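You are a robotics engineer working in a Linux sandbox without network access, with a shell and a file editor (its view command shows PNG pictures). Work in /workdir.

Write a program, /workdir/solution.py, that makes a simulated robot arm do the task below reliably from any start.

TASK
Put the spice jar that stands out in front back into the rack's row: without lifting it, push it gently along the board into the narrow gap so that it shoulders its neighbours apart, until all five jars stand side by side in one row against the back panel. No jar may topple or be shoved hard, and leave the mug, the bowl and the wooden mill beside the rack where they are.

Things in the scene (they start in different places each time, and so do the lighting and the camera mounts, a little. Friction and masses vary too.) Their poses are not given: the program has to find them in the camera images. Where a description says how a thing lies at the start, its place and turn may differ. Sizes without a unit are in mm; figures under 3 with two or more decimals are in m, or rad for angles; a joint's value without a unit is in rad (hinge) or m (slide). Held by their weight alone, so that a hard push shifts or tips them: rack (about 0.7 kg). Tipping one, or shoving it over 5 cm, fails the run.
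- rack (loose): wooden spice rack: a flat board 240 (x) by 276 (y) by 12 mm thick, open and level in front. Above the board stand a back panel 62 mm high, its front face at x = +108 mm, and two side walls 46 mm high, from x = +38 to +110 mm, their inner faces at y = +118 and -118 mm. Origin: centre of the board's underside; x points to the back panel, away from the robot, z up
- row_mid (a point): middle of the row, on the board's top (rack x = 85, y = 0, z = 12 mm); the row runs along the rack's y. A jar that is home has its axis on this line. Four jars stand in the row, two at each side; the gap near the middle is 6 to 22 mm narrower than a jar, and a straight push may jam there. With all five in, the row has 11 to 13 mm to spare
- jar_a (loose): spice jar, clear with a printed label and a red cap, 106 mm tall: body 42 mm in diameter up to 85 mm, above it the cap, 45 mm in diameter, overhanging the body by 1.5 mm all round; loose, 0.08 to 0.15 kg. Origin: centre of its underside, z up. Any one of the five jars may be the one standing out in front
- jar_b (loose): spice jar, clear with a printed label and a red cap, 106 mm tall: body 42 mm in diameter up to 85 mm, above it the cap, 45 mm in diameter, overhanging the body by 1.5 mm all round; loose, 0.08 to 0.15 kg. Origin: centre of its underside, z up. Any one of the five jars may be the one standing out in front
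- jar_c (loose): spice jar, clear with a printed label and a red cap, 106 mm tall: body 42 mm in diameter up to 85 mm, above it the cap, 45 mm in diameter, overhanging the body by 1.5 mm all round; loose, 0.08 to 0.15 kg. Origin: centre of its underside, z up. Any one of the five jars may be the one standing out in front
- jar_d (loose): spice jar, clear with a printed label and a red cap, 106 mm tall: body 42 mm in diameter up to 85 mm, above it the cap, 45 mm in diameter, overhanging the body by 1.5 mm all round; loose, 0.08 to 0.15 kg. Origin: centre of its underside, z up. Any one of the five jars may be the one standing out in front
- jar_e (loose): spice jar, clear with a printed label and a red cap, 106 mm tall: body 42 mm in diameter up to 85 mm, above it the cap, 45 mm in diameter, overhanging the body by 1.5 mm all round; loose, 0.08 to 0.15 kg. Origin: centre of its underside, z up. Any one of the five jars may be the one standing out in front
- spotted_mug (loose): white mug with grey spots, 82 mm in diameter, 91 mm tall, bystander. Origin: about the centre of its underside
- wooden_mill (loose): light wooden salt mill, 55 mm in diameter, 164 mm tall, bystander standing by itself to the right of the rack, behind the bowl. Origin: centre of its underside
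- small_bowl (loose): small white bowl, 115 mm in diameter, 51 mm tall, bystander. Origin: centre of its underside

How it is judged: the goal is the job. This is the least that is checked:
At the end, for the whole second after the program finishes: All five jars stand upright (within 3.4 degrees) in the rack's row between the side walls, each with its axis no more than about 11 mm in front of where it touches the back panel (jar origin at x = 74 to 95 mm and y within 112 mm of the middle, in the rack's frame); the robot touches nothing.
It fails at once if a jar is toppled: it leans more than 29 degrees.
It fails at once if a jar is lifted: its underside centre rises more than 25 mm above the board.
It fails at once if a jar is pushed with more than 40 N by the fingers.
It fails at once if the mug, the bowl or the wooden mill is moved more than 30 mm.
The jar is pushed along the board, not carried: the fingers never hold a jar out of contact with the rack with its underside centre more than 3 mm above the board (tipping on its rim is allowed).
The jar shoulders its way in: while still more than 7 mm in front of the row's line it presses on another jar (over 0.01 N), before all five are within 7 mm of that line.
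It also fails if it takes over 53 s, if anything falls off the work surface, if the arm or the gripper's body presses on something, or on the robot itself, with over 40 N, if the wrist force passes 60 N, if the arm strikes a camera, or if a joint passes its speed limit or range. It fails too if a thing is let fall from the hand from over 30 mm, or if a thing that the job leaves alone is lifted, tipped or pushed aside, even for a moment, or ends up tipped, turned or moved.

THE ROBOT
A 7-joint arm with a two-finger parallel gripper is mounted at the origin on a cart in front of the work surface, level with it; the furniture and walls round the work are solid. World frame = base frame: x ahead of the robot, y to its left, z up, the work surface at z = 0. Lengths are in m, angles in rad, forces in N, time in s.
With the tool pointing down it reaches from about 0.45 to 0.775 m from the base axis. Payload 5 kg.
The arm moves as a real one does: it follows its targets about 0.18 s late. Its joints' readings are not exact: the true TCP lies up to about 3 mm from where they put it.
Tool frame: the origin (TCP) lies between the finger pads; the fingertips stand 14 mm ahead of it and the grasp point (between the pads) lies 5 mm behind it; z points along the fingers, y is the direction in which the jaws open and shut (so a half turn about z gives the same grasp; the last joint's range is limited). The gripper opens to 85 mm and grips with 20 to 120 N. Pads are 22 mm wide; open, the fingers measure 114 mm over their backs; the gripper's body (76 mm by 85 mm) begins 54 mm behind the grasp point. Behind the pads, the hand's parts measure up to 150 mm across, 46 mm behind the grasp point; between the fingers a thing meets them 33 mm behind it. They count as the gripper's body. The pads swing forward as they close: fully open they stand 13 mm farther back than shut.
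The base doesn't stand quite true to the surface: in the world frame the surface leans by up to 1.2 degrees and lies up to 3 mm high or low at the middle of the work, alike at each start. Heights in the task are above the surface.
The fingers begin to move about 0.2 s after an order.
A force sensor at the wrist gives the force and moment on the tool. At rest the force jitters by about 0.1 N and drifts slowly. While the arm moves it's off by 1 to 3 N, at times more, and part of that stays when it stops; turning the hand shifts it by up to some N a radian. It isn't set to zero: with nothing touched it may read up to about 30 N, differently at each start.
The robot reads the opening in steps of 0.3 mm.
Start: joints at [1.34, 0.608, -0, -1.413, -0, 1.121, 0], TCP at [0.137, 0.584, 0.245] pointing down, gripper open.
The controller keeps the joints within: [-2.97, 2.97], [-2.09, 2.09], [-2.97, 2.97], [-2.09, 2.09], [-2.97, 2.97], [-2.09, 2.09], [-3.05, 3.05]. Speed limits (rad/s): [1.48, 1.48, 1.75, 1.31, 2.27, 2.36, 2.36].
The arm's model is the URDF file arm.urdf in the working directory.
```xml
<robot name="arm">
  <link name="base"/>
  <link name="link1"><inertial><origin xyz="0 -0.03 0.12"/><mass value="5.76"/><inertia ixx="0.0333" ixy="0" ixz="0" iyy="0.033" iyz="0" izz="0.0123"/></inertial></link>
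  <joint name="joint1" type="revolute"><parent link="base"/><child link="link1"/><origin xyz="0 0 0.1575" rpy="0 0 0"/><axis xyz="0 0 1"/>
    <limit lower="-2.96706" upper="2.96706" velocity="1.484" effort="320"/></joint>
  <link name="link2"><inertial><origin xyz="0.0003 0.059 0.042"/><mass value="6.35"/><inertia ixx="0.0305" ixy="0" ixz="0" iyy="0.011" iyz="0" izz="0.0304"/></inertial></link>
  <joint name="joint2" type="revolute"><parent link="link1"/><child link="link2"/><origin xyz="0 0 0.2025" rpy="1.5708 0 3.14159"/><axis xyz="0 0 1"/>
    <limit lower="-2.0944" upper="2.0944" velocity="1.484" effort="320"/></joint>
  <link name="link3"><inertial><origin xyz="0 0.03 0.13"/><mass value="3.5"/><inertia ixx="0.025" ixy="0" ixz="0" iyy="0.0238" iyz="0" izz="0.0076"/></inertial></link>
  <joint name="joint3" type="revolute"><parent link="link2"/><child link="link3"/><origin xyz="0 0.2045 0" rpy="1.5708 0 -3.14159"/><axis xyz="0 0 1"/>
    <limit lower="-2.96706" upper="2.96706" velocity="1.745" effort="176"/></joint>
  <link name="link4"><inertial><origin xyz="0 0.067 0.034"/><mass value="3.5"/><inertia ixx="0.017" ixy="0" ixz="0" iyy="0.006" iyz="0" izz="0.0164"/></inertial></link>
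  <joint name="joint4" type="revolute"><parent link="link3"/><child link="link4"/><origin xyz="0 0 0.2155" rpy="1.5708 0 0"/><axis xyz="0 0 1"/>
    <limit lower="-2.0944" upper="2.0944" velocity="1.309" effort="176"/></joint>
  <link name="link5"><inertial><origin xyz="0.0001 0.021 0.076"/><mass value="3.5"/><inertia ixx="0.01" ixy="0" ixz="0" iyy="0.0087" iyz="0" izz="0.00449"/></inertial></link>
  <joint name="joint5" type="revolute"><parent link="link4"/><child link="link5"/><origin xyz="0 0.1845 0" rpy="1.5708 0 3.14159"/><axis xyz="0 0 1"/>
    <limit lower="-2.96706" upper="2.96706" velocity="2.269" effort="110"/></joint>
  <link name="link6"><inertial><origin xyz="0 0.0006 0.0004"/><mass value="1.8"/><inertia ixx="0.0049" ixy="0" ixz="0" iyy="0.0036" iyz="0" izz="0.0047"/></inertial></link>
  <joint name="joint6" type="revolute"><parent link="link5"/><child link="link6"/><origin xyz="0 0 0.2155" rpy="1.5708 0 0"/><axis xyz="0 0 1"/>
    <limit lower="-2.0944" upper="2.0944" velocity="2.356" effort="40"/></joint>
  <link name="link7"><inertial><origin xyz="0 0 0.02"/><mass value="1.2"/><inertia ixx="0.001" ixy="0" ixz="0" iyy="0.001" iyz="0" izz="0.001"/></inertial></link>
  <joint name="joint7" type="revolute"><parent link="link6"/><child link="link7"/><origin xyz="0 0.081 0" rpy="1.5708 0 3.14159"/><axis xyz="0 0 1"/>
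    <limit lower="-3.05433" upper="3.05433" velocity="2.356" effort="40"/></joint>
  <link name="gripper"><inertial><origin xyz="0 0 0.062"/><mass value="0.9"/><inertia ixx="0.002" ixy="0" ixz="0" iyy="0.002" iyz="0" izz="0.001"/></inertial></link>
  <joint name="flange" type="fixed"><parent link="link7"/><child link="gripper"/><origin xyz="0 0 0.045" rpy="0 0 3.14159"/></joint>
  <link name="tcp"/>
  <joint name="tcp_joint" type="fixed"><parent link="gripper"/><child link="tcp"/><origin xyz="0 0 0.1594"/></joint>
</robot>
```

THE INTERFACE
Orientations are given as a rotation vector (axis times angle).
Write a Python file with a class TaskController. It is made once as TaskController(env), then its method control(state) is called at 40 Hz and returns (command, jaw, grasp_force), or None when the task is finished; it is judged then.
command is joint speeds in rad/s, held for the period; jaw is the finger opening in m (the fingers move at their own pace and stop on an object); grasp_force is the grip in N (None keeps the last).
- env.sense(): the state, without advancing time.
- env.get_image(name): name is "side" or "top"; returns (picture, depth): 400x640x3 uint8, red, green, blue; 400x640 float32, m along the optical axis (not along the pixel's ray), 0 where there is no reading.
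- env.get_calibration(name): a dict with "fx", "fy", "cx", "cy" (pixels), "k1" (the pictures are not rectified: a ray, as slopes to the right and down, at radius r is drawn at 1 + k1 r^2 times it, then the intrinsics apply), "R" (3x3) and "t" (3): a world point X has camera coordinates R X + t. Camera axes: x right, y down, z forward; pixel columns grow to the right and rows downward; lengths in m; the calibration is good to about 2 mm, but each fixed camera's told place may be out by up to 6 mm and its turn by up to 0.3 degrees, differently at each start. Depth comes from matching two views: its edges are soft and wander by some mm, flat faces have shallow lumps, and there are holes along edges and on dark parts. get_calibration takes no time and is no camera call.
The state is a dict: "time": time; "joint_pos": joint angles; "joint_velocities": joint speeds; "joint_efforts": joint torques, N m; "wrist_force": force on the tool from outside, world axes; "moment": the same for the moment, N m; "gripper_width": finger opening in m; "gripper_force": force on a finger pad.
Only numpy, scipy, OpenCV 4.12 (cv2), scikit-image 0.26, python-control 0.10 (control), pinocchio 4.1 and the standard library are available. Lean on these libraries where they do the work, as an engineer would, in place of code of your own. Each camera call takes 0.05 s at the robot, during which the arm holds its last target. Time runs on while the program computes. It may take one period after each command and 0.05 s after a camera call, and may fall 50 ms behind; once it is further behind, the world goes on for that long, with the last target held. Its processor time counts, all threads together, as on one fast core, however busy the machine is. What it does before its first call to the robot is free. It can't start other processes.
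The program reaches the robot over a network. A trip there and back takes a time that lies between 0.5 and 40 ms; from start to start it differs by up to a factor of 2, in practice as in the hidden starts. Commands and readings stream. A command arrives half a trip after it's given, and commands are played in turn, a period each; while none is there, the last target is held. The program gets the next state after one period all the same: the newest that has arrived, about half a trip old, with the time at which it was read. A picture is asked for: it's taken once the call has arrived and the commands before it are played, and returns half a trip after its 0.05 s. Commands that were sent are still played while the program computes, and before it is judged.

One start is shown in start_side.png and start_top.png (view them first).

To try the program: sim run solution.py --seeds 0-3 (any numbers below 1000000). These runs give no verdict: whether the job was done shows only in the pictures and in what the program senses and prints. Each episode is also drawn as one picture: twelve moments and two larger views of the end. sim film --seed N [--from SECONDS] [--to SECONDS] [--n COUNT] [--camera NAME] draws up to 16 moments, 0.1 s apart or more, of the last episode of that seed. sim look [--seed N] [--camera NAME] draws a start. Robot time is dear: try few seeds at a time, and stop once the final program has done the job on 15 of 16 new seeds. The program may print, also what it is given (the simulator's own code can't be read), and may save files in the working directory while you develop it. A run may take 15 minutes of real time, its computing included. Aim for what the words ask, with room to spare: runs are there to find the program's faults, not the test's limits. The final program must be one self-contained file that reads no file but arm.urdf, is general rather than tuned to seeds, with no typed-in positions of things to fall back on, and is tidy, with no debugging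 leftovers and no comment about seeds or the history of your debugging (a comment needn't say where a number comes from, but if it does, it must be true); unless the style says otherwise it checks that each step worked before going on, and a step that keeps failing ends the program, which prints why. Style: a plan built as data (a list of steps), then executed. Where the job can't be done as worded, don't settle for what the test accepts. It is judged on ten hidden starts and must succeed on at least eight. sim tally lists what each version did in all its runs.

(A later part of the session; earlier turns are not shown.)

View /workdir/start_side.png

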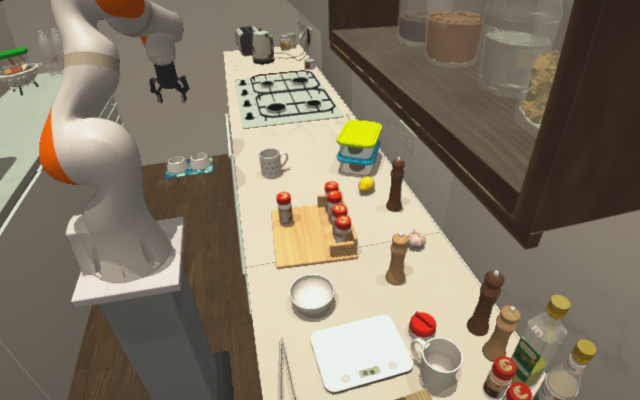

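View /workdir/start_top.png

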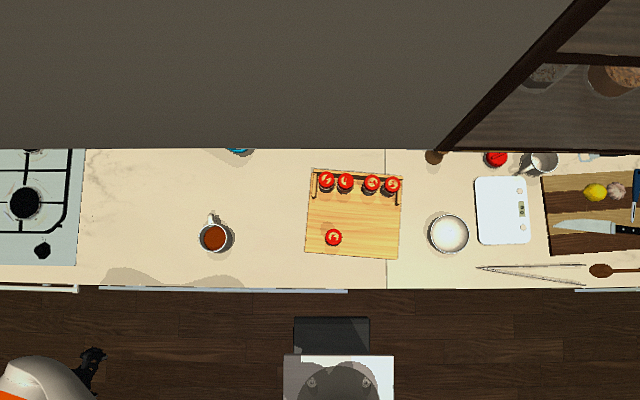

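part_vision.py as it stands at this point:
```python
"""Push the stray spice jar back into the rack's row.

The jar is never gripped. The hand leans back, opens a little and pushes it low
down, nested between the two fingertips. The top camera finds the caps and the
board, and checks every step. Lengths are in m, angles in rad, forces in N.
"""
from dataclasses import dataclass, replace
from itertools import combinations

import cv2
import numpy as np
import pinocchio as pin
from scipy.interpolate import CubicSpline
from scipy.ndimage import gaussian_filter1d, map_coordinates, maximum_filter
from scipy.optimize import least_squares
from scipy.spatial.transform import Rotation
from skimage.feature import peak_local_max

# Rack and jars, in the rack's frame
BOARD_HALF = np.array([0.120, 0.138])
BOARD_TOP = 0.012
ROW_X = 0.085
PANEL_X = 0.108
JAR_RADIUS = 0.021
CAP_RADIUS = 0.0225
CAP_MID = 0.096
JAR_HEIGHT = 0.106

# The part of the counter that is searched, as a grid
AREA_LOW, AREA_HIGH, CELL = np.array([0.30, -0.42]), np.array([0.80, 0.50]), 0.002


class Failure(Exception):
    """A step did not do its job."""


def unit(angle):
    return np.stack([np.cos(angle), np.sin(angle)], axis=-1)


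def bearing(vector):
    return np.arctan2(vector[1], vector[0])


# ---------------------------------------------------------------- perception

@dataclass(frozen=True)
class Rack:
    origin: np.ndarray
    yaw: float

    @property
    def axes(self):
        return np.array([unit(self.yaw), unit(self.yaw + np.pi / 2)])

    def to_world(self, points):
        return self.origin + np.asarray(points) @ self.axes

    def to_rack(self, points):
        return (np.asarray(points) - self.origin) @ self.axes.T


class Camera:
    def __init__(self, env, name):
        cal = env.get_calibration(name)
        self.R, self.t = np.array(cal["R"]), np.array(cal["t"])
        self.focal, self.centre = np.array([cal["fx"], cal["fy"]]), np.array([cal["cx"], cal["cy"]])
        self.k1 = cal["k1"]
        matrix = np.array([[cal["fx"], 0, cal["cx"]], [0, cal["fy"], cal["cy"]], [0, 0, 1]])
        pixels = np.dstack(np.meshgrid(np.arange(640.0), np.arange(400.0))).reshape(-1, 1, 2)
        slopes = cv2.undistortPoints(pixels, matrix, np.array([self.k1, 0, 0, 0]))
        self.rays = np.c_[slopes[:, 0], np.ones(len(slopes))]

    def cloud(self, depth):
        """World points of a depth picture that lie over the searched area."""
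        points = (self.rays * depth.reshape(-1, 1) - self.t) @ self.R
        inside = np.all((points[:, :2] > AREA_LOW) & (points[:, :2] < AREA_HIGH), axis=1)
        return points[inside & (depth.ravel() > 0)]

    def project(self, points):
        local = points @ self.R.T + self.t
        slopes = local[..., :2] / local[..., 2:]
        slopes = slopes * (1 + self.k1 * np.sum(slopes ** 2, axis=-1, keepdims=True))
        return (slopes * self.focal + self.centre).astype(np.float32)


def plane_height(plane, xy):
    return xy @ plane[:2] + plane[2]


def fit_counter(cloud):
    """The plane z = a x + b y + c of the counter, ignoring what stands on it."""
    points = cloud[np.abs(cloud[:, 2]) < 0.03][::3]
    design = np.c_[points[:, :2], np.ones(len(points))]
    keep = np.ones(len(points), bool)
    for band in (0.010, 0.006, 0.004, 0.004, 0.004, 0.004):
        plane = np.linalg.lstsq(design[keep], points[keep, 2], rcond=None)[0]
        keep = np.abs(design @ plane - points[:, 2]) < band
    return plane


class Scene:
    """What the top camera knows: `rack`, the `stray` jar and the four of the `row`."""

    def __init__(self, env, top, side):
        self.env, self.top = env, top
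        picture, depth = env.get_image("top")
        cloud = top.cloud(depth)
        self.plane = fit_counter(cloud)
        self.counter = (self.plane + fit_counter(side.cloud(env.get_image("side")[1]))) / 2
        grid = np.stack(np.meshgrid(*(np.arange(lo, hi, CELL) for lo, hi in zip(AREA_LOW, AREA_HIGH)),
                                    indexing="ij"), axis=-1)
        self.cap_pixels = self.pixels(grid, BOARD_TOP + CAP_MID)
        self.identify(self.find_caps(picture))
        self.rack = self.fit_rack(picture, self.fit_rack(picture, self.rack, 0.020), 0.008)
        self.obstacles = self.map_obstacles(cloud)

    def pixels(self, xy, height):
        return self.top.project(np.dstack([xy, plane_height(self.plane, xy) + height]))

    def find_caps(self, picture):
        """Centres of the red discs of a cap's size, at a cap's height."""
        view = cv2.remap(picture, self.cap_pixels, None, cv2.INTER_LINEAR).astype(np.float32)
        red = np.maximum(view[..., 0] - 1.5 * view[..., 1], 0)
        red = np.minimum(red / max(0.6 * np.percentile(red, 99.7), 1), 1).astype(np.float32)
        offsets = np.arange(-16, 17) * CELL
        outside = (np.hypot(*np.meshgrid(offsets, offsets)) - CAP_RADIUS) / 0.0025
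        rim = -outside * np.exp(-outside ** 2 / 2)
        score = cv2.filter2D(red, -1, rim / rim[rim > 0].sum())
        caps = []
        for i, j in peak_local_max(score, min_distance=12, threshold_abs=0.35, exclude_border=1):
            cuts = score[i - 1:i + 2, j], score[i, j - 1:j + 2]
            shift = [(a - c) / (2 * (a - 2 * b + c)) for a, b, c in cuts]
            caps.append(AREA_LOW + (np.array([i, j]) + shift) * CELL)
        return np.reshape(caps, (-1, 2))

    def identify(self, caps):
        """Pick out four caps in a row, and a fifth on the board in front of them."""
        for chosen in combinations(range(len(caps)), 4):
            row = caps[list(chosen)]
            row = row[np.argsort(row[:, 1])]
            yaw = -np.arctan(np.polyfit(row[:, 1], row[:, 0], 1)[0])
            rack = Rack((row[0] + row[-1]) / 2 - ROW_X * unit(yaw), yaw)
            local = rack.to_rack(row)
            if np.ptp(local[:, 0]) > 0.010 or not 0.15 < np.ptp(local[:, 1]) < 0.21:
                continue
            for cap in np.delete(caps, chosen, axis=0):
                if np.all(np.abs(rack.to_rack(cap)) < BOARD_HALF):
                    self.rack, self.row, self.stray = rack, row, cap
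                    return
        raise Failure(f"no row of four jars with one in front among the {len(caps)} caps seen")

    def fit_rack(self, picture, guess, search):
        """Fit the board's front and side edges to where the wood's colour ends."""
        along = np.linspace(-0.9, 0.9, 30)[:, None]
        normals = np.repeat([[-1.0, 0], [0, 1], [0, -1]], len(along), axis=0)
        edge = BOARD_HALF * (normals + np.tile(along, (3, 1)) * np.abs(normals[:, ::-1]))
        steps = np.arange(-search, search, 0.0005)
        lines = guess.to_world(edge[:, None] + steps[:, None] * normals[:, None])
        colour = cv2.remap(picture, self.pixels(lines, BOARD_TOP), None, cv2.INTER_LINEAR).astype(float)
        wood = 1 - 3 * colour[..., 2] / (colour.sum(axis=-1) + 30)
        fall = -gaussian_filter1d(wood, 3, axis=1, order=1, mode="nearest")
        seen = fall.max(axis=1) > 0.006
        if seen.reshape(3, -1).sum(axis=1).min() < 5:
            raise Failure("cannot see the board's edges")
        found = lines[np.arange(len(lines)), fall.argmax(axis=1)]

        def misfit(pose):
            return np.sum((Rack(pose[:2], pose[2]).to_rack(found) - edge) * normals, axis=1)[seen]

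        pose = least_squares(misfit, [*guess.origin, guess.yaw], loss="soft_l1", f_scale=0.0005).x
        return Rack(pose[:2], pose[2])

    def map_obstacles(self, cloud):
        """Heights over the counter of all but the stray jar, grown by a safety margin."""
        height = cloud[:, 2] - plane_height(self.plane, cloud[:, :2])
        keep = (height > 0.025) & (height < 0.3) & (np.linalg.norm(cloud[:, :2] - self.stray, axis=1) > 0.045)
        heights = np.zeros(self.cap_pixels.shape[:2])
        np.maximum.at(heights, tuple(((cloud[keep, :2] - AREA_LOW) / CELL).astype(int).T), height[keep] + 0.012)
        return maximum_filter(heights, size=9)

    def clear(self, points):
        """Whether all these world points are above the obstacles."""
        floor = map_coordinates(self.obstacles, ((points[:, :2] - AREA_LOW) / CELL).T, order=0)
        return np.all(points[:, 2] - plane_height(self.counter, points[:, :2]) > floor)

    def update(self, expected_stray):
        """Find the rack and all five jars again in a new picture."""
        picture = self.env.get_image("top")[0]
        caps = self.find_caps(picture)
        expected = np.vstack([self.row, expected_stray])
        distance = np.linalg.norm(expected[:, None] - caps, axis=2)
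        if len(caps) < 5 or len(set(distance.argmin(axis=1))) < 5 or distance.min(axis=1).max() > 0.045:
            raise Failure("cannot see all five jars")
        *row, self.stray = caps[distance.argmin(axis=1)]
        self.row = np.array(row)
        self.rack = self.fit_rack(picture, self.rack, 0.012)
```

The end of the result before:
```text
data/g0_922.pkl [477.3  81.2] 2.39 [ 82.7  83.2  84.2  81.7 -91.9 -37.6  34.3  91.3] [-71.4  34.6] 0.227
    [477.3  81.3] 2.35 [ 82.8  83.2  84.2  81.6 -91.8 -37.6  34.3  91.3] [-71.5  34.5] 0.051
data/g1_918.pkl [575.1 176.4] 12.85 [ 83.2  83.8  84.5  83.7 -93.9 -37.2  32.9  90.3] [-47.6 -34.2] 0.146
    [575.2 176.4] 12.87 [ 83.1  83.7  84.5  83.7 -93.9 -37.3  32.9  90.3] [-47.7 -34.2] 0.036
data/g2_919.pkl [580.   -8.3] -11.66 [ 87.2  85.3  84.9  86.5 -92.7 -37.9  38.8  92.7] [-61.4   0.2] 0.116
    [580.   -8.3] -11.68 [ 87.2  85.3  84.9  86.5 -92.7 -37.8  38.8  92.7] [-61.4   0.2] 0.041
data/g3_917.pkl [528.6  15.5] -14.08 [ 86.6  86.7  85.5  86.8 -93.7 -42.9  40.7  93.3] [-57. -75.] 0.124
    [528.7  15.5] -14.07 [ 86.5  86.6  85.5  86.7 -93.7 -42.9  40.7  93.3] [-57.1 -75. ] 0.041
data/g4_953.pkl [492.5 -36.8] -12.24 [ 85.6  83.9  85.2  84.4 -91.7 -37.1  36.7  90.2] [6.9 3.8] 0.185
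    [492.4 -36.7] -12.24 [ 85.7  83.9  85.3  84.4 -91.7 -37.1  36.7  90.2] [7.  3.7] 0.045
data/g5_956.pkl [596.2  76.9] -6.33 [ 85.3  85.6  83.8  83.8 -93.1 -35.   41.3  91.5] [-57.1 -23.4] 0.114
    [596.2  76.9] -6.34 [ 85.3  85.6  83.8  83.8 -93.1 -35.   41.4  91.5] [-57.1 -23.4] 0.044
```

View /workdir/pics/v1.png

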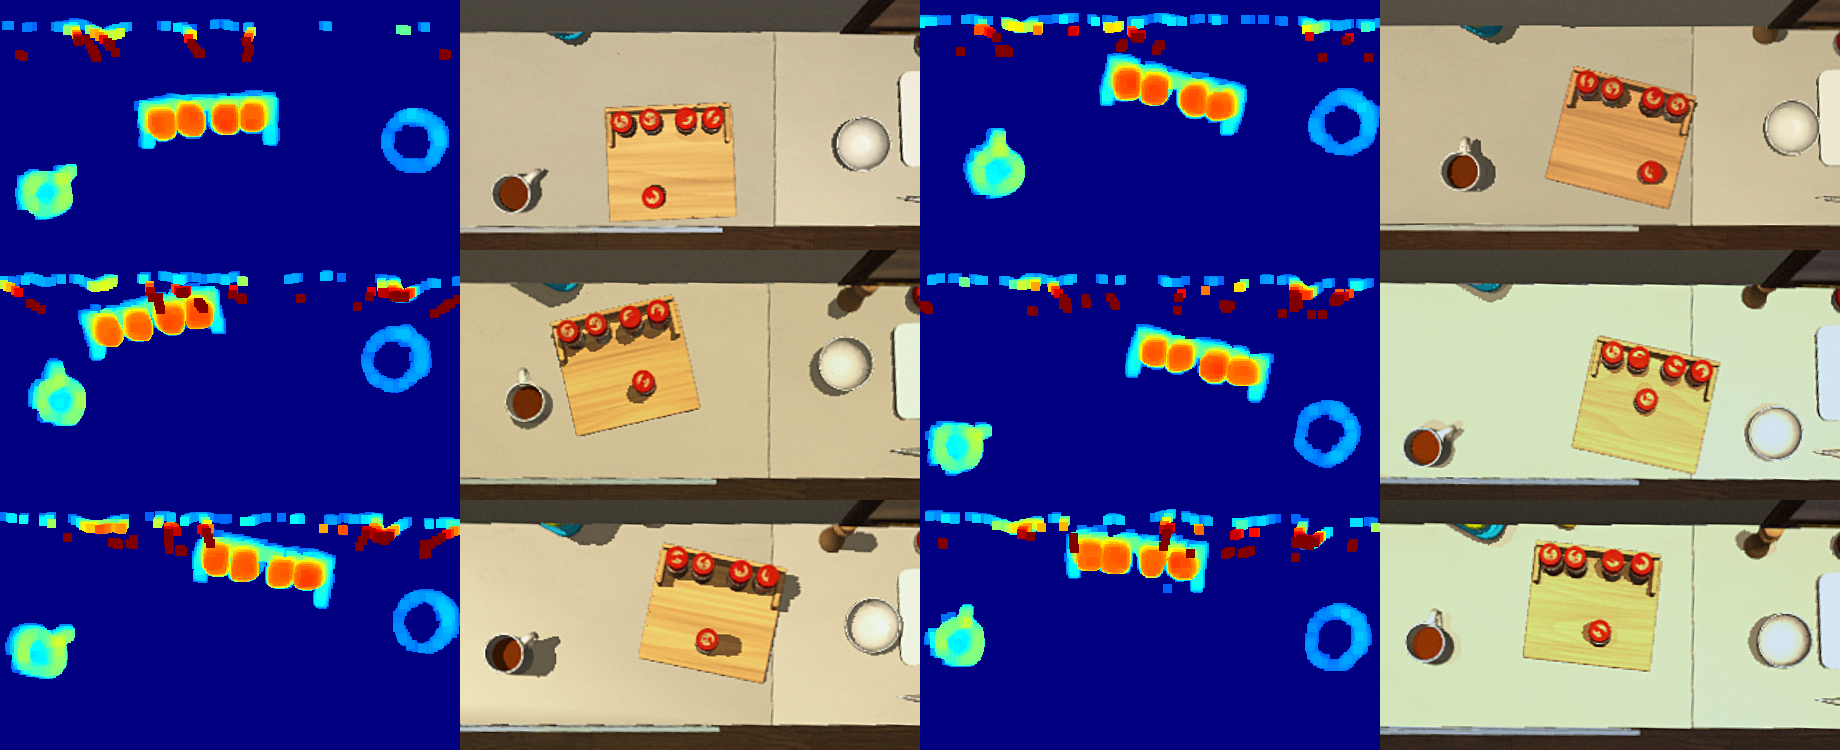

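```bash
cd /workdir; python - <<'E'
s=open('part_vision.py').read()
s=s.replace("return maximum_filter(heights, size=9)","return grey_dilation(grey_opening(grey_closing(heights, 2), 3), 9)")
s=s.replace("gaussian_filter1d, map_coordinates, maximum_filter","gaussian_filter1d, grey_closing, grey_dilation, grey_opening, map_coordinates")
s=s.replace("from dataclasses import dataclass, replace\nfrom itertools import combinations\n","from dataclasses import dataclass\nfrom itertools import combinations, product\nfrom typing import NamedTuple\n")
open('part_vision.py','w').write(s)
E
cat > part_hand.py <<'E'


# ---------------------------------------------------------------- the hand as a pusher

NEST_WIDTH = 0.028      # level distance between the two fingertip corners that touch the jar
NEST_DEPTH = np.sqrt(JAR_RADIUS ** 2 - (NEST_WIDTH / 2) ** 2)
TIP = np.array([0.011, 0, 0.013])   # the point between those corners, in the tool frame
WRIST = np.array([0, 0, -0.2854])   # the wrist's centre, in the tool frame
SHOULDER = np.array([0, 0, 0.36])
MIN_REACH = 0.418       # shoulder to wrist, with the elbow just short of its limit
LEANS = np.radians(np.linspace(22, -18, 21))    # the first is used wherever the arm reaches it
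MIN_PUSH_LEAN = np.radians(18.5)    # any less and the knuckles touch the jar
ROLLS = np.radians([0, 15, -15, 25, -25, 30, -30, 35, -35, 40, -40])
RISE = 0.135            # takes the fingertips over the caps
# Cross-sections of hand and wrist, along the tool's z: (z, half width in x, half width in y)
HAND_SECTIONS = [(0.013, 0.011, 0.024), (-0.022, 0.011, 0.031), (-0.035, 0.020, 0.050),
                 (-0.060, 0.020, 0.062), (-0.085, 0.020, 0.072), (-0.110, 0.038, 0.042),
                 (-0.140, 0.038, 0.038), (-0.170, 0.050, 0.050), (-0.210, 0.060, 0.060)]
HAND_OUTLINE = np.array([(i * x, j * y, z) for z, x, y in HAND_SECTIONS
                         for i in (-1, 0, 1) for j in (-1, 0, 1)])


class Stance(NamedTuple):
    """Where the hand is, in terms of a jar at (x, y) that it would push towards `heading`.

    It stands `back` behind and `rise` above touching it. Rolling the hand about the
    heading swings the wrist sideways, which lets the arm reach in close to its base.
    """
    x: float
    y: float
    heading: float
    roll: float
    back: float = 0.0
    rise: float = 0.0

    def at(self, xy):
        return self._replace(x=xy[0], y=xy[1])


def jaw_opening(roll):
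    return NEST_WIDTH / np.cos(roll)


def tool_poses(stances, counter):
    """TCP positions, rotations and leans for an array of stances; lean is NaN out of reach."""
    x, y, heading, roll, back, rise = np.atleast_2d(stances).T
    xy = np.c_[x, y] - (NEST_DEPTH + back)[:, None] * unit(heading)
    tip = np.c_[xy, plane_height(counter, xy) + BOARD_TOP + 0.021 + 0.025 * np.sin(roll) ** 2 + rise]
    upright = Rotation.from_euler("ZXX"[:2], np.c_[heading, np.pi + roll]).as_matrix()
    arms = Rotation.from_euler("y", LEANS[:, None]).apply(WRIST - TIP)
    reach = np.linalg.norm(tip[:, None] + np.einsum("nij,kj->nki", upright, arms) - SHOULDER, axis=2)
    lean = np.array([np.interp(MIN_REACH, np.maximum.accumulate(r), LEANS, right=np.nan) for r in reach])
    rotation = upright @ Rotation.from_euler("y", np.nan_to_num(lean)[:, None]).as_matrix()
    return tip - rotation @ TIP, rotation, lean


def feasible(scene, stances):
    """Whether the arm reaches all these stances at pushing lean, clear of other things."""
    position, rotation, lean = tool_poses(stances, scene.counter)
    outline = position[:, None] + np.einsum("nij,kj->nki", rotation, HAND_OUTLINE)
    return np.all(lean >= MIN_PUSH_LEAN) and scene.clear(outline.reshape(-1, 3))


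def choose_roll(scene, start, end, back):
    """The least roll that serves for a straight push from start to end, or None."""
    heading = bearing(end - start)
    for roll in ROLLS:
        first = Stance(*start, heading, roll, back)
        if feasible(scene, np.linspace(first, Stance(*end, heading, roll), 6)):
            return roll
    return None


# ---------------------------------------------------------------- the arm

DT = 0.025
SETTLE_TICKS = 14
BUMP_FORCE = 22.0
REST_WEIGHTS = np.array([0, 0, 1.0, 0, 0.15, 0, 0.15])  # keep the elbow up and the wrist untwisted


class Arm:
    """Joint targets, kinematics and moves. A move is a generator of commands."""

    def __init__(self):
        self.model = pin.buildModelFromUrdf("arm.urdf")
        self.data = self.model.createData()
        self.tcp = self.model.getFrameId("tcp")
        self.state = self.target = None
        self.jaw = NEST_WIDTH

    def solve(self, position, rotation, q, iterations=5, relax=1.0):
        """Inverse kinematics from the guess q; `relax` lets the spare joint seek its rest."""
        weights = relax * REST_WEIGHTS
        inverse = 1 / (weights + 1.0)
        for _ in range(iterations):
            jacobian = pin.computeFrameJacobian(self.model, self.data, q, self.tcp, pin.LOCAL_WORLD_ALIGNED)
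            pose = pin.updateFramePlacement(self.model, self.data, self.tcp)
            error = np.r_[position - pose.translation, pin.log3(rotation @ pose.rotation.T)]
            drift = -inverse * weights * q
            gram = (jacobian * inverse) @ jacobian.T + 1e-6 * np.eye(6)
            step = drift + inverse * (jacobian.T @ np.linalg.solve(gram, error - jacobian @ drift))
            q = q + step / max(1, np.abs(step).max() / 0.3)
        if np.linalg.norm(error) > 0.005 or np.any(np.abs(q) > self.model.upperPositionLimit - 0.01):
            raise Failure("the arm cannot reach the pose it needs")
        return q

    def command(self, q):
        speed, self.target = (q - self.target) / DT, q
        return speed, self.jaw, 20.0

    def settle(self, ticks=SETTLE_TICKS):
        for _ in range(ticks):
            yield self.command(self.target)

    def follow(self, joints, duration):
        """Run through evenly spaced joint positions, slower if the joints need it."""
        path = CubicSpline(np.linspace(0, 1, len(joints)), joints)
        u = np.linspace(0, 1, 100)
        rates = np.abs(path(u * u * (3 - 2 * u), 1)) * (6 * u * (1 - u))[:, None]
        duration = max(duration, np.max(rates / self.model.velocityLimit) / 0.7)
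        force = self.state["wrist_force"]
        for u in np.linspace(0, 1, int(duration / DT) + 2)[1:]:
            if np.linalg.norm(self.state["wrist_force"] - force) > BUMP_FORCE:
                raise Abort("the hand ran into something")
            yield self.command(path(u * u * (3 - 2 * u)))
E
sed -i 's/"ZXX"\[:2\]/"ZX"/' part_hand.py
python - <<'E'
s=open('/workdir/part_vision.py').read()
s=s.replace('''    """A step did not do its job."""
''','''    """A step did not do its job; it may be tried again."""


class Abort(Exception):
    """It is not safe to go on."""
''')
open('/workdir/part_vision.py','w').write(s)
E
cat part_vision.py part_hand.py > lib.py; cat > t2.py <<'E'
from lib import *
np.set_printoptions(precision=2,suppress=True,linewidth=200)
a=Arm();c=np.array([-.009,.014,.008])
for x in (.38,.42,.46,.5,.52,.56,.68):
  for h in (0,-25,-40,-60):
    print(x,h,np.degrees(tool_poses([Stance(x,0,np.radians(h),r,.008) for r in ROLLS],c)[2]).round())
for st in [Stance(.55,0,0,0),Stance(.65,0.1,1,0),Stance(.52,0,0,-.6),Stance(.52,0,0,.6),Stance(.40,0,-.8,-.6),Stance(.4,0,.8,.6,0,.135)]:
    p,R,l=tool_poses(st,c);print(p,R[0][:,2],R[0][:,0])
    try: print(a.solve(p[0],R[0],np.array([0,.608,0,-1.8,0,.7,0]),60))
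    except Failure as e: print(e)
q=np.array([0,.608,0,-1.413,0,1.12,0]);pin.framesForwardKinematics(a.model,a.data,q);print(a.data.oMf[a.tcp])
E
python t2.py
```

```text
0.38 0 [-14. -12. -12. -10. -10.  -8.  -8.  -6.  -6.  -3.  -3.]
0.38 -25 [-14.  nan  -6.  nan   2.  nan   7.  nan  12.  nan  17.]
0.38 -40 [-16.  nan  -2.  nan  12.  nan  21.  nan  22.  nan  22.]
0.38 -60 [nan nan 11. nan 22. nan 22. nan 22. nan 22.]
0.42 0 [-6. -5. -5. -2. -2. -0. -0.  2.  2.  4.  4.]
0.42 -25 [ -6. -11.   3. -13.  12. -13.  17. -13.  22. -12.  22.]
0.42 -40 [ -6. -16.  11.  nan  22.  nan  22.  nan  22.  nan  22.]
0.42 -60 [-6. nan 22. nan 22. nan 22. nan 22. nan 22.]
0.46 0 [ 2.  3.  3.  6.  6.  8.  8. 10. 10. 12. 12.]
0.46 -25 [ 3. -3. 13. -5. 22. -6. 22. -6. 22. -5. 22.]
0.46 -40 [  5.  -7.  22. -12.  22. -13.  22. -14.  22. -15.  22.]
0.46 -60 [ 14. -13.  22.  nan  22.  nan  22.  nan  22.  nan  22.]
0.5 0 [ 9. 11. 11. 14. 14. 15. 15. 17. 17. 20. 20.]
0.5 -25 [12.  5. 22.  2. 22.  2. 22.  2. 22.  2. 22.]
0.5 -40 [16.  2. 22. -3. 22. -5. 22. -7. 22. -8. 22.]
0.5 -60 [ 22.  -0.  22. -12.  22. -16.  22.  nan  22.  nan  22.]
0.52 0 [13. 15. 15. 18. 18. 19. 19. 22. 22. 22. 22.]
0.52 -25 [16.  9. 22.  6. 22.  6. 22.  5. 22.  6. 22.]
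0.52 -40 [22.  7. 22.  1. 22. -1. 22. -3. 22. -4. 22.]
0.52 -60 [ 22.   8.  22.  -6.  22. -11.  22. -14.  22. -16.  22.]
0.56 0 [22. 22. 22. 22. 22. 22. 22. 22. 22. 22. 22.]
0.56 -25 [22. 18. 22. 15. 22. 14. 22. 13. 22. 13. 22.]
0.56 -40 [22. 19. 22. 11. 22.  8. 22.  6. 22.  4. 22.]
0.56 -60 [22. 22. 22.  8. 22.  1. 22. -4. 22. -8. 22.]
0.68 0 [22. 22. 22. 22. 22. 22. 22. 22. 22. 22. 22.]
0.68 -25 [22. 22. 22. 22. 22. 22. 22. 22. 22. 22. 22.]
0.68 -40 [22. 22. 22. 22. 22. 22. 22. 22. 22. 22. 22.]
0.68 -60 [22. 22. 22. 22. 22. 22. 22. 22. 22. 22. 22.]
[[0.52 0.   0.04]] [ 0.37 -0.   -0.93] [0.93 0.   0.37]
[ 0.    0.7  -0.   -2.07 -0.   -0.   -0.  ]
[[0.63 0.07 0.04]] [ 0.2   0.32 -0.93] [0.5  0.78 0.37]
[-0.23  0.92  0.29 -1.58  0.23  0.49 -1.26]
[[0.49 0.   0.05]] [ 0.37 -0.52 -0.77] [0.93 0.21 0.31]
[ 1.03  1.01 -0.78 -2.06 -0.31  0.19  0.74]
[[ 0.49 -0.    0.05]] [ 0.37  0.52 -0.77] [ 0.93 -0.21  0.31]
[-1.03  1.01  0.78 -2.06  0.31  0.19 -0.74]
[[0.38 0.03 0.05]] [-0.11 -0.63 -0.77] [ 0.8  -0.52  0.31]
[ 0.65  0.85 -0.24 -1.92 -0.48  0.89  1.54]
[[ 0.38 -0.03  0.19]] [-0.11  0.63 -0.77] [0.8  0.52 0.31]
[-0.56  0.54  0.13 -1.94  0.53  1.17 -1.46]
  R =
           1  2.41573e-06      0.00059
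 2.41463e-06           -1  1.88013e-06
     0.00059 -1.87871e-06           -1
  p =     0.600227 -5.93048e-07     0.245271
```

```bash
cd /workdir; sed -i 's/\[0, 0, 1.0, 0, 0.15, 0, 0.15\]/[0, 0, 1.0, 0, 0.06, 0, 0.06]/; s/return np.all(lean >= MIN_PUSH_LEAN) and/allowance = np.atleast_2d(stances)[:, 4] \/ -WRIST[2]     # less lean will do while standing back\n    return np.all(lean >= MIN_PUSH_LEAN - allowance) and/' part_hand.py
cat > part_plan.py <<'E'


# ---------------------------------------------------------------- the plan

FIRST_BACK, BACK = 0.022, 0.008     # stand-off before and after the hand has met the jar
GATE_DEPTHS = (0.046, 0.058, 0.070)     # where the jar may wait in front of the row's line


class Step(NamedTuple):
    action: str
    args: tuple = ()


def gap_centre(scene):
    return scene.rack.to_rack(scene.row)[1:3, 1].mean()


def route_to_gap(scene):
    """Points in the rack's frame, one straight push each, that bring the jar before the gap."""
    rack, jar, gap = scene.rack, scene.rack.to_rack(scene.stray), gap_centre(scene)
    if jar[0] > ROW_X - 0.055 and abs(jar[1] - gap) < 0.012:
        return []

    def can_push(a, b):
        return b[0] > a[0] and choose_roll(scene, *rack.to_world([a, b]), FIRST_BACK) is not None

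    gates = [np.array([ROW_X - depth, gap]) for depth in GATE_DEPTHS]
    gates = [gate for gate in gates if can_push(gate, gate + [0.005, 0])]
    for gate in gates:
        if can_push(jar, gate):
            return [gate]
    vias = [jar + length * unit(angle) for length, angle in
            product(np.arange(0.045, 0.12, 0.015), np.radians(np.arange(-80, 81, 8)))]
    routes = [(via, gate) for via, gate in product(vias, gates[:1])
              if abs(via[1]) < 0.095 and via[0] < gate[0] - 0.025]
    routes.sort(key=lambda r: np.linalg.norm(r[0] - jar) + np.linalg.norm(r[1] - r[0]))
    for via, gate in routes:
        if can_push(jar, via) and can_push(via, gate):
            return [via, gate]
    raise Failure("no push within the arm's reach brings the jar to the gap")
E
cat > part_ctl.py <<'E'


def make_plan(scene):
    pushes = [Step("push_to", (point,)) for point in route_to_gap(scene)]
    return pushes + [Step("shoulder_in"), Step("withdraw"), Step("check_row")]


class TaskController:
    def __init__(self, env):
        self.env = env
        self.arm = Arm()
        self.cameras = Camera(env, "top"), Camera(env, "side")
        self.scene = None
        self.stance = None
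        self.offset = np.zeros(2)   # arm's frame minus camera's frame, learnt from the nested jar
        self.met_jar = False
        self.commands = self.run()

    def control(self, state):
        self.arm.state = state
        return next(self.commands, None)

    def run(self):
        self.arm.target = np.array(self.arm.state["joint_pos"], float)
        try:
            self.scene = Scene(self.env, *self.cameras)
            for step in make_plan(self.scene):
                print(f"{self.arm.state['time']:5.1f} s: {step.action}")
                yield from getattr(self, step.action)(*step.args)
        except (Failure, Abort) as reason:
            print("Stopped:", reason)

    # ---- moves

    def joints_for(self, stances, q, iterations=5):
        positions, rotations, leans = tool_poses(np.array(stances) + np.r_[self.offset, 0, 0, 0, 0], self.scene.counter)
        if np.isnan(leans).any():
            raise Failure("the arm cannot reach the pose it needs")
        return [q := self.arm.solve(p, r, q, iterations) for p, r in zip(positions, rotations)]

    def move(self, goal, duration):
        stances = np.linspace(self.stance, goal, 13)[1:]
        yield from self.arm.follow([self.arm.target] + self.joints_for(stances, self.arm.target), duration)
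        self.stance = goal

    def take_stance(self, goal):
        """Get behind the jar: by walking round it if there is room, else over the top."""
        above = goal._replace(rise=RISE)
        if self.stance is None:
            guess = self.arm.target * [0, 1, 1, 1, 1, 1, 1]
            self.arm.jaw = jaw_opening(goal.roll)
            yield from self.arm.follow([self.arm.target] + self.joints_for([above], guess, 40), 1.5)
            self.stance = above
        else:
            if self.stance.rise == 0:
                yield from self.move(self.stance._replace(back=max(self.stance.back, goal.back)), 0.3)
                if feasible(self.scene, np.linspace(self.stance, goal, 9)):
                    self.arm.jaw = jaw_opening(goal.roll)
                    yield from self.move(goal, 0.7)
                    return
                yield from self.move(self.stance._replace(back=FIRST_BACK, rise=RISE), 0.9)
            self.arm.jaw = jaw_opening(goal.roll)
            yield from self.move(above._replace(back=FIRST_BACK), 0.7)
        yield from self.move(goal, 1.1)

    def stand_behind(self, jar, end):
        back = BACK if self.met_jar else FIRST_BACK
        roll = choose_roll(self.scene, jar, end, back)
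        if roll is None:
            raise Failure("cannot get the hand behind the jar")
        yield from self.take_stance(Stance(*jar, bearing(end - jar), roll, back))

    def look(self):
        yield from self.arm.settle()
        self.scene.update(self.stance[:2])
        DBG(self)

    # ---- steps

    def push_to(self, point):
        """Push the jar straight to a point on the board, correcting on the way if it is far."""
        scene = self.scene
        start, end = scene.stray, scene.rack.to_world(point)
        length = np.linalg.norm(end - start)
        yield from self.stand_behind(start, end)
        for share in (0.7, 1.0) if length > 0.06 else (1.0,):
            aim = start + share * (end - start)
            travel = np.linalg.norm(aim - self.stance[:2]) + self.stance.back
            yield from self.move(self.stance.at(aim)._replace(back=0.0), 0.3 + travel / 0.05)
            yield from self.look()
            miss = aim - scene.stray
            if np.linalg.norm(miss) > 0.016:
                raise Failure("the jar slipped off the fingertips")
            self.offset, self.stance, self.met_jar = self.offset + miss, self.stance.at(scene.stray), True

    def shoulder_in(self):
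        scene = self.scene
        yield from self.stand_behind(scene.stray, scene.stray + 0.005 * scene.rack.axes[0])
        yield from self.look()
        f0 = self.arm.state["wrist_force"]
        for x in (0.055, 0.065, 0.075, 0.086):
            goal = self.stance.at(scene.rack.to_world([x, gap_centre(scene) if x < 0.06 else 0]))._replace(back=0.0)
            F = []
            for c in self.move(goal, 1.5):
                F.append(scene.rack.axes @ (self.arm.state["wrist_force"] - f0)[:2]); yield c
            print(np.array(F)[::5].T.round(1))
            yield from self.look()
            print('F', (self.arm.state["wrist_force"] - f0).round(1))

    def withdraw(self):
        yield from self.move(self.stance._replace(back=0.035), 0.6)
        yield from self.move(self.stance._replace(rise=RISE), 0.9)

    def check_row(self):
        yield from self.look()
E
cat > part_dbg.py <<'E'

np.set_printoptions(precision=1,suppress=True,linewidth=220)
def DBG(c):
    s=c.scene;r=s.rack
    print('  t%.1f'%c.arm.state['time'],'rack',r.origin*1e3,round(np.degrees(r.yaw),1),'jar',r.to_rack(s.stray)*1e3,'hand',r.to_rack(c.stance[:2])*1e3,'rowx',r.to_rack(s.row)[:,0]*1e3,'y',r.to_rack(s.row)[:,1]*1e3,'off',c.offset*1e3,'hd/roll',np.degrees(c.stance[2:4]).round())
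E
cat part_vision.py part_hand.py part_plan.py part_ctl.py part_dbg.py > dev.py
cat > mc.py <<'E'
# offline planning / kinematics check with an ideal jar
import sys,time,numpy as np, dev
from dev import *
dev.DBG=lambda c:None
rng=np.random.default_rng(int(sys.argv[1]))
grid=np.stack(np.meshgrid(*(np.arange(lo,hi,CELL) for lo,hi in zip(AREA_LOW,AREA_HIGH)),indexing="ij"),-1)
class Fake(Scene):
    def __init__(s,*a):
        s.counter=s.plane=np.array([-.009,.014,.007]);s.rack=RK;s.row=RK.to_world([[.085,y] for y in(-.092,-.037,.037,.092)]);s.stray=RK.to_world(J)
        h=np.zeros(grid.shape[:2]);L=RK.to_rack(grid)
        for p in s.row: h[np.linalg.norm(grid-p,axis=2)<.026]=.13
        h[(L[...,0]>.036)&(L[...,0]<.12)&(abs(abs(L[...,1])-.123)<.008)]=.07
        h[np.linalg.norm(grid-MUG,axis=2)<.046]=.103
        s.obstacles=grey_dilation(h,9)
    def update(s,e):
        if C.stance.back==0: s.stray=np.array(e)
dev.Scene=Fake;dev.Camera=lambda *a:None
import io,contextlib
for i in range(int(sys.argv[2])):
    yaw=rng.uniform(-.27,.27);RK=Rack(np.array([rng.uniform(.472,.60) if i%2 else rng.uniform(.472,.5),rng.uniform(-.07,.19)]),yaw)
    while 1:
        J=np.array([rng.uniform(-.095,.018),rng.uniform(-.105,.105)])
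        if abs(J[1])<1.0*(0.085-J[0]) and RK.to_world(J)[0]>.37: break
    MUG=np.array([rng.uniform(.43,.56),max(rng.uniform(.3,.42),RK.origin[1]+.21)])
    C=TaskController(None);q=np.array([1.34,.608,0,-1.413,0,1.121,0]);t=0;mx=0;qs=[];o=io.StringIO();t0=time.process_time();acc=0;pv=0
    with contextlib.redirect_stdout(o):
        while (c:=C.control(dict(time=t,joint_pos=q,wrist_force=np.zeros(3)))) is not None:
            q=q+c[0]*DT;t+=DT;mx=max(mx,np.max(abs(c[0])/C.arm.model.velocityLimit));qs.append(q);acc=max(acc,np.max(abs(c[0]-pv))/DT);pv=c[0]
    o=o.getvalue();n=o.count('push_to')
    print(i,(RK.origin*1e3).round(),round(np.degrees(yaw)),(J*1e3).round(),n,'t%.1f cpu%.2f v%.2f a%.0f'%(t,time.process_time()-t0,mx,acc),np.abs(qs).max(0)[[2,3,4,6]].round(2).tolist() if qs else '',[l for l in o.split('\n') if 'Stopped' in l])
E
OMP_NUM_THREADS=1 python mc.py 0 80
```

```text
0 [480. -59.] 4 [-93.  66.] 2 t5.9 cpu0.18 v0.57 a3 [0.1, 2.07, 0.9, 1.66] ['Stopped: cannot get the hand behind the jar']
1 [542. 173.] 7 [-13. -68.] 1 t17.5 cpu0.15 v0.69 a8 [0.42, 2.07, 0.64, 1.81] []
2 [484. -63.] -6 [-81.  36.] 1 t21.6 cpu0.17 v0.70 a5 [0.1, 2.08, 1.47, 1.65] []
3 [600. 185.] -4 [-18.  32.] 1 t16.4 cpu0.15 v0.67 a11 [0.14, 1.73, 0.52, 1.63] []
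4 [492.  67.] -11 [-60.  -3.] 1 t18.2 cpu0.13 v0.69 a18 [0.26, 2.07, 1.1, 1.64] []
5 [545.  14.] -4 [-28. -34.] 1 t18.8 cpu0.14 v0.70 a4 [0.22, 2.07, 0.98, 1.63] []
6 [489. -48.] -8 [-1. 60.] 1 t17.6 cpu0.16 v0.70 a25 [0.52, 2.08, 1.41, 2.69] []
7 [515. -31.] -14 [-44.  62.] 1 t18.2 cpu0.14 v0.70 a4 [0.29, 2.07, 0.73, 1.99] []
8 [478. -46.] -3 [-29. -42.] 1 t18.0 cpu0.14 v0.70 a22 [0.13, 2.07, 1.41, 1.78] []
9 [519. -43.] 14 [-24.  90.] 0 t0.0 cpu0.14 v0.00 a0  ["Stopped: no push within the arm's reach brings the jar to the gap"]
10 [484.  91.] 0 [-43.  54.] 1 t17.2 cpu0.13 v0.68 a34 [0.17, 2.07, 1.27, 1.78] []
11 [525. 121.] 9 [-15.  91.] 1 t18.8 cpu0.14 v0.69 a8 [0.48, 2.06, 0.79, 2.52] []
12 [499. -66.] 13 [-2. -4.] 1 t17.2 cpu0.12 v0.70 a9 [0.31, 2.07, 0.96, 1.67] []
13 [506.  70.] 13 [-45.  91.] 1 t21.9 cpu0.15 v0.70 a15 [0.25, 2.07, 1.36, 2.06] []
14 [473. 117.] 4 [-93.  54.] 1 t18.0 cpu0.13 v0.64 a28 [0.17, 2.07, 1.29, 1.74] []
15 [580. -53.] -13 [-56. -15.] 1 t19.3 cpu0.12 v0.70 a6 [0.16, 2.07, 1.46, 1.62] []
16 [479. 161.] -7 [-69. -79.] 2 t25.9 cpu0.24 v0.70 a16 [0.32, 2.07, 1.34, 1.67] []
17 [576.  76.] 2 [-62. -18.] 1 t19.0 cpu0.12 v0.69 a6 [0.16, 2.07, 1.35, 1.61] []
18 [482.  74.] 14 [-28.  73.] 2 t22.1 cpu0.19 v0.70 a23 [0.21, 2.07, 1.41, 2.13] []
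19 [478. 144.] 13 [-48.  69.] 2 t20.1 cpu0.20 v0.70 a10 [0.25, 2.07, 0.96, 1.98] []
20 [490.   1.] -13 [-16.  93.] 1 t18.2 cpu0.14 v0.70 a16 [0.45, 2.07, 1.22, 2.67] []
21 [521.  42.] -14 [-40. 100.] 1 t19.1 cpu0.14 v0.70 a16 [0.46, 2.07, 0.77, 2.59] []
22 [496. 159.] -7 [-37. -33.] 1 t21.0 cpu0.15 v0.70 a6 [0.31, 2.07, 1.32, 1.63] []
23 [585. 141.] -10 [-20.  96.] 1 t18.8 cpu0.14 v0.69 a22 [0.56, 1.81, 0.93, 2.79] []
24 [479. -33.] 11 [-19.  45.] 2 t21.4 cpu0.18 v0.69 a12 [0.18, 2.07, 1.26, 1.72] []
25 [544.  80.] 13 [-73.   5.] 2 t21.3 cpu0.17 v0.70 a30 [0.19, 2.07, 1.51, 1.63] []
26 [488. -68.] 15 [-28. -38.] 1 t18.9 cpu0.13 v0.69 a10 [0.34, 2.07, 0.71, 2.02] []
27 [546.  87.] -9 [-39.  51.] 1 t17.3 cpu0.13 v0.70 a8 [0.22, 1.96, 0.61, 1.88] []
28 [492. -47.] -14 [-50.  78.] 1 t17.6 cpu0.14 v0.69 a28 [0.23, 2.07, 1.34, 2.1] []
29 [589. -37.] 8 [-87. -90.] 1 t19.9 cpu0.13 v0.70 a7 [0.18, 1.91, 0.61, 1.89] []
30 [477. 105.] 0 [-59.  44.] 1 t17.3 cpu0.14 v0.65 a19 [0.17, 2.07, 1.24, 1.78] []
31 [484.  80.] 9 [-73.  65.] 1 t17.8 cpu0.14 v0.69 a25 [0.11, 2.07, 1.48, 1.71] []
32 [499. 138.] -10 [-41.  66.] 1 t17.8 cpu0.12 v0.70 a10 [0.3, 2.05, 0.65, 2.05] []
33 [480. 147.] 13 [-52. -37.] 1 t19.9 cpu0.13 v0.70 a11 [0.13, 2.07, 1.33, 1.64] []
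34 [484. 158.] 0 [-85.  44.] 1 t18.5 cpu0.12 v0.69 a7 [0.29, 2.07, 0.82, 1.79] []
35 [574. -11.] -5 [-54. -17.] 1 t18.5 cpu0.12 v0.70 a9 [0.27, 2.07, 1.23, 1.51] []
36 [472. 124.] -3 [  1. -76.] 0 t0.0 cpu0.06 v0.00 a0  ["Stopped: no push within the arm's reach brings the jar to the gap"]
37 [580.  40.] 15 [-38.  53.] 1 t17.4 cpu0.11 v0.69 a6 [0.35, 2.07, 0.45, 1.08] []
38 [492.   6.] 11 [-8. 15.] 1 t19.1 cpu0.13 v0.69 a6 [0.19, 2.07, 1.29, 1.62] []
39 [533.  41.] -13 [-47.  18.] 1 t17.3 cpu0.12 v0.70 a8 [0.24, 2.05, 0.85, 1.67] []
40 [495. 163.] 6 [-29. -97.] 2 t21.1 cpu0.18 v0.70 a15 [0.36, 2.07, 0.7, 2.05] []
41 [540. 141.] 10 [ 18. -31.] 1 t2.3 cpu0.05 v0.70 a3 [0.14, 2.02, 0.97, 2.49] ['Stopped: the arm cannot reach the pose it needs']
42 [484.  83.] 8 [-81.  47.] 1 t18.0 cpu0.12 v0.69 a26 [0.2, 2.07, 1.5, 1.67] []
43 [544.  56.] 11 [-16. -36.] 1 t17.8 cpu0.11 v0.70 a4 [0.26, 2.03, 0.71, 1.69] []
44 [481. 175.] -4 [-72.   3.] 1 t17.7 cpu0.11 v0.68 a13 [0.3, 2.07, 0.9, 1.67] []
45 [573.  75.] 12 [-70.  12.] 1 t18.5 cpu0.12 v0.69 a5 [0.15, 2.07, 1.4, 1.62] []
46 [490.  89.] 7 [-87. -53.] 1 t20.9 cpu0.12 v0.70 a7 [0.12, 2.07, 1.31, 1.66] []
47 [590. -30.] 15 [-28.  41.] 1 t17.1 cpu0.11 v0.70 a8 [0.24, 2.07, 0.31, 0.66] []
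48 [497.  19.] 7 [-68.  68.] 1 t21.4 cpu0.16 v0.69 a15 [0.25, 2.08, 1.41, 1.71] []
49 [481. -65.] -8 [-29. -65.] 1 t18.5 cpu0.16 v0.70 a19 [0.21, 2.07, 1.44, 2.11] []
50 [483. -10.] -1 [-10.  30.] 1 t19.6 cpu0.15 v0.70 a8 [0.14, 2.08, 1.51, 1.72] []
51 [539.  41.] -5 [-90. -64.] 1 t21.0 cpu0.15 v0.70 a6 [0.23, 2.07, 1.1, 1.65] []
52 [495.  32.] 11 [-42.  68.] 2 t22.0 cpu0.17 v0.70 a12 [0.21, 2.07, 1.36, 1.79] []
53 [560. 167.] 8 [ -2. -67.] 1 t19.6 cpu0.13 v0.70 a8 [0.34, 2.07, 1.01, 2.41] []
54 [483. -17.] -2 [-94. -37.] 1 t19.1 cpu0.16 v0.70 a30 [0.1, 2.07, 1.48, 1.65] []
55 [494.  82.] 10 [13. 45.] 1 t2.5 cpu0.07 v0.70 a3 [0.1, 2.0, 0.88, 2.79] ['Stopped: the arm cannot reach the pose it needs']
56 [495. 132.] 15 [ 5. 28.] 1 t23.4 cpu0.16 v0.70 a28 [0.56, 2.08, 1.48, 2.58] []
57 [572. -26.] -8 [-30.   8.] 1 t16.8 cpu0.13 v0.70 a2 [0.19, 2.07, 0.2, 0.48] []
58 [489.  38.] -12 [-26.  41.] 1 t16.7 cpu0.14 v0.70 a10 [0.27, 2.07, 1.13, 1.87] []
59 [531.   5.] 1 [-69.  41.] 1 t19.0 cpu0.12 v0.70 a5 [0.24, 2.07, 1.04, 1.65] []
60 [491.  68.] 15 [ 0. -3.] 1 t16.1 cpu0.11 v0.70 a16 [0.19, 2.07, 1.38, 1.62] []
61 [563. 149.] -11 [-18. -28.] 1 t16.7 cpu0.11 v0.69 a9 [0.25, 2.07, 0.36, 0.85] []
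62 [483. -27.] 14 [-90. -63.] 1 t19.4 cpu0.12 v0.70 a9 [0.16, 2.07, 1.17, 1.86] []
63 [497. -39.] 3 [-38.  66.] 2 t21.9 cpu0.20 v0.70 a10 [0.15, 2.07, 0.99, 1.78] []
64 [477. -52.] 2 [-8. 67.] 0 t0.0 cpu0.09 v0.00 a0  ["Stopped: no push within the arm's reach brings the jar to the gap"]
65 [518.  80.] -7 [-35. -30.] 1 t18.7 cpu0.12 v0.70 a17 [0.28, 2.07, 2.55, 2.31] []
66 [483.  92.] 2 [-28. -34.] 1 t21.2 cpu0.14 v0.70 a7 [0.2, 2.07, 1.32, 1.63] []
67 [550.  30.] 3 [-31. 102.] 1 t18.4 cpu0.12 v0.70 a5 [0.5, 2.04, 0.9, 2.49] []
68 [497. 175.] -13 [ -65. -102.] 2 t25.7 cpu0.32 v0.70 a16 [0.3, 2.07, 1.32, 1.73] []
69 [587. 180.] 15 [-27.   3.] 1 t16.5 cpu0.12 v0.65 a2 [0.09, 2.04, 0.13, 0.26] []
70 [498.  44.] -8 [-8.  0.] 1 t16.6 cpu0.12 v0.69 a14 [0.19, 2.07, 1.22, 1.62] []
71 [490. -66.] 2 [-46.  55.] 1 t21.1 cpu0.15 v0.70 a4 [0.11, 2.07, 1.27, 1.68] []
72 [486. 190.] 7 [-7. 69.] 1 t2.5 cpu0.05 v0.69 a3 [0.1, 2.01, 0.92, 2.7] ['Stopped: the arm cannot reach the pose it needs']
73 [527.  63.] -9 [-73.  59.] 1 t18.1 cpu0.12 v0.70 a5 [0.28, 2.07, 0.68, 1.83] []
74 [489. 118.] 0 [-78. -46.] 1 t22.1 cpu0.15 v0.70 a9 [0.18, 2.08, 1.2, 1.64] []
75 [529.  36.] 12 [-60. -56.] 1 t19.5 cpu0.13 v0.69 a5 [0.24, 2.04, 0.79, 1.72] []
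76 [480. 105.] 11 [-31.  27.] 1 t16.9 cpu0.13 v0.69 a34 [0.23, 2.07, 1.52, 1.65] []
77 [488. -50.] -11 [-35. -70.] 2 t23.8 cpu0.20 v0.70 a19 [0.23, 2.07, 1.44, 1.82] []
78 [485. -14.] -4 [-55. -58.] 1 t22.8 cpu0.15 v0.70 a9 [0.11, 2.08, 1.44, 1.7] []
79 [521.  89.] -3 [-20.  34.] 1 t17.1 cpu0.13 v0.69 a4 [0.27, 2.06, 0.74, 1.81] []
```

```bash
cd /workdir; sim run dev.py --seeds 1,4 || sim run dev.py --seeds 1-2
```

```text
seed 1: ran (19.27 s, 0.05 s of it while the program computed)
  peaks (forces smoothed over 0.04 s; joint_speed as a share of its limit): {'wrist_N': 1.9, 'joint_speed': 0.69}
  printed:
      0.1 s: push_to
      t5.5 rack [576.1 176.3] 13.3 jar [11.5 -8.2] hand [ 12.1 -11.5] rowx [81.6 82.7 84.  83.7] y [-94.3 -37.6  32.6  90. ] off [0. 0.] hd/roll [33.  0.]
      t6.8 rack [576.7 176.3] 13.5 jar [37.6 -2.2] hand [37.5 -2.1] rowx [80.8 82.  83.5 83.3] y [-94.3 -37.6  32.5  90. ] off [ 1.3 -3.1] hd/roll [33.  0.]
      6.8 s: shoulder_in
      t8.2 rack [574.  176.1] 13.0 jar [40.4 -2.4] hand [40.3 -2.3] rowx [84.2 84.9 86.  85.3] y [-94.1 -37.4  32.8  90.2] off [ 1.2 -3. ] hd/roll [13.  0.]
    [[ 0.  -0.1 -0.3 -0.5 -0.2 -0.7 -0.1 -0.4 -0.1 -0.4 -0.6 -0.5 -0.2]
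     [ 0.  -0.1 -0.2 -0.1 -0.2 -0.2 -0.5 -0.2 -0.   0.1 -0.1 -0.3 -0.3]]
      t10.2 rack [575.7 176.5] 12.7 jar [53.1 -1.7] hand [53.2 -2. ] rowx [82.9 83.7 84.3 83. ] y [-93.6 -37.3  33.6  90.7] off [ 1.2 -3. ] hd/roll [13.  0.]
    F [-0.4 -0.4  0.1]
    [[-0.5 -0.6 -0.5 -0.2 -0.5 -0.5 -0.4 -0.6 -0.6 -0.4 -0.6 -0.7 -0.7]
     [-0.3 -0.2 -0.2 -0.3 -0.3  0.1 -0.3 -0.2 -0.1 -0.1 -0.5 -0.1 -0.5]]
      t12.1 rack [575.4 176.4] 12.8 jar [65.3 -0. ] hand [65.4 -0.1] rowx [83.2 86.4 87.3 83.5] y [-93.8 -40.   39.1  90.6] off [ 1.2 -3. ] hd/roll [13.  0.]
    F [-0.5 -0.4  0.1]
    [[-0.5 -0.5 -0.8 -0.7 -0.8 -0.8 -0.4 -0.6 -0.8 -0.3 -0.5 -0.4 -0.3]
     [-0.3 -0.4 -0.4 -0.3 -0.2 -0.2 -0.2 -0.1 -0.2 -0.  -0.4 -0.1 -0.2]]
      t14.0 rack [575.4 176.5] 12.7 jar [75.1  0.6] hand [74.9  0. ] rowx [83.2 87.3 87.  83.3] y [-93.8 -42.8  43.2  91. ] off [ 1.2 -3. ] hd/roll [13.  0.]
    F [-0.3 -0.   0.2]
    [[-0.3 -0.5 -0.6 -0.6 -0.5 -0.5 -0.3 -0.6 -0.6 -0.7 -0.3 -0.4 -0.4]
     [ 0.1 -0.2  0.   0.2 -0.  -0.1  0.  -0.1 -0.4 -0.1 -0.3 -0.3 -0.2]]
      t16.0 rack [575.5 176.6] 12.7 jar [86.   0.4] hand [85.9 -0.1] rowx [83.1 87.  86.7 83.2] y [-94.1 -44.6  44.8  91. ] off [ 1.2 -3. ] hd/roll [13.  0.]
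    F [-0.5 -0.1  0.2]
     16.0 s: withdraw
     17.6 s: check_row
      t17.9 rack [576.  177.5] 12.4 jar [85.3  0. ] hand [85.2 -0.4] rowx [82.9 86.5 85.8 82. ] y [-94.3 -44.9  44.5  90.7] off [ 1.2 -3. ] hd/roll [13.  0.]
seed 4: ran (17.25 s, 0.15 s of it while the program computed)
  peaks (forces smoothed over 0.04 s; joint_speed as a share of its limit): {'wrist_N': 2.62, 'joint_speed': 0.68}
  printed:
      0.1 s: push_to
      t4.8 rack [493.3 -35.8] -12.8 jar [33.6 -1.5] hand [38.4 -0.9] rowx [86.  83.6 84.4 83. ] y [-92.  -37.4  36.4  89.8] off [0. 0.] hd/roll [-19. -15.]
      4.8 s: shoulder_in
      t6.2 rack [492.6 -35.6] -12.4 jar [34.4 -1.8] hand [34.3 -1.8] rowx [86.1 84.1 85.3 84.2] y [-92.6 -38.   35.8  89.3] off [ 4.8 -0.4] hd/roll [-13. -15.]
    [[ 0.   0.  -0.   0.  -0.2  0.   0.2  0.2 -0.1 -0.2 -0.2  0.   0.2]
     [ 0.   0.1  0.3  0.1  0.   0.2 -0.1 -0.4  0.  -0.2 -0.1  0.2 -0. ]]
      t8.1 rack [493.7 -35.9] -12.8 jar [53.4 -1.9] hand [53.9 -0.7] rowx [85.6 83.6 84.1 82.5] y [-92.  -37.7  36.6  89.9] off [ 4.8 -0.4] hd/roll [-13. -15.]
    F [0.  0.  0.1]
    [[ 0.  -0.1 -0.2 -0.3  0.2 -0.1 -0.1 -0.3 -0.4 -0.3 -0.2 -0.5 -0.2]
     [ 0.   0.4  0.4  0.1  0.2  0.   0.3  0.2  0.   0.   0.1 -0.3 -0.2]]
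      t10.1 rack [493.6 -35.9] -12.8 jar [64.3 -1.2] hand [65.1  0.1] rowx [85.7 86.  85.4 82.7] y [-92.  -40.5  39.2  90. ] off [ 4.8 -0.4] hd/roll [-13. -15.]
    F [-0.5 -0.2 -0. ]
    [[-0.5 -0.5 -0.3 -0.7 -0.5 -0.3 -0.7 -0.6 -0.4 -0.4 -0.8 -0.2 -0.4]
     [-0.3 -0.3 -0.1 -0.2 -0.2 -0.2 -0.2  0.2  0.2  0.1  0.2  0.3 -0.1]]
      t12.0 rack [493.3 -35.6] -12.7 jar [75.1 -1.8] hand [75.3 -0.4] rowx [85.8 87.4 85.7 83.2] y [-92.7 -44.4  41.6  89.9] off [ 4.8 -0.4] hd/roll [-13. -15.]
    F [-0.2  0.1  0.1]
    [[-0.2 -0.4 -0.6 -0.5 -0.4 -0.1 -0.1 -0.4 -0.2 -0.5 -0.4 -0.  -0.2]
     [ 0.1  0.   0.2  0.   0.   0.2  0.2 -0.2 -0.   0.   0.3  0.2  0.2]]
      t13.9 rack [493.4 -35.7] -12.7 jar [85.8 -1.1] hand [85.9  0. ] rowx [85.8 87.3 86.3 83.6] y [-92.8 -45.8  43.1  90. ] off [ 4.8 -0.4] hd/roll [-13. -15.]
    F [-0.2  0.   0.2]
     13.9 s: withdraw
     15.5 s: check_row
      t15.9 rack [493.6 -36.1] -12.8 jar [85.4 -0.6] hand [85.5  0.6] rowx [85.7 87.1 84.9 82.5] y [-92.2 -45.2  44.   90.4] off [ 4.8 -0.4] hd/roll [-13. -15.]
seed 1 drawn, picture: /workdir/pics/film_9_1.png
seed 4 drawn, picture: /workdir/pics/film_9_4.png
2 run
```

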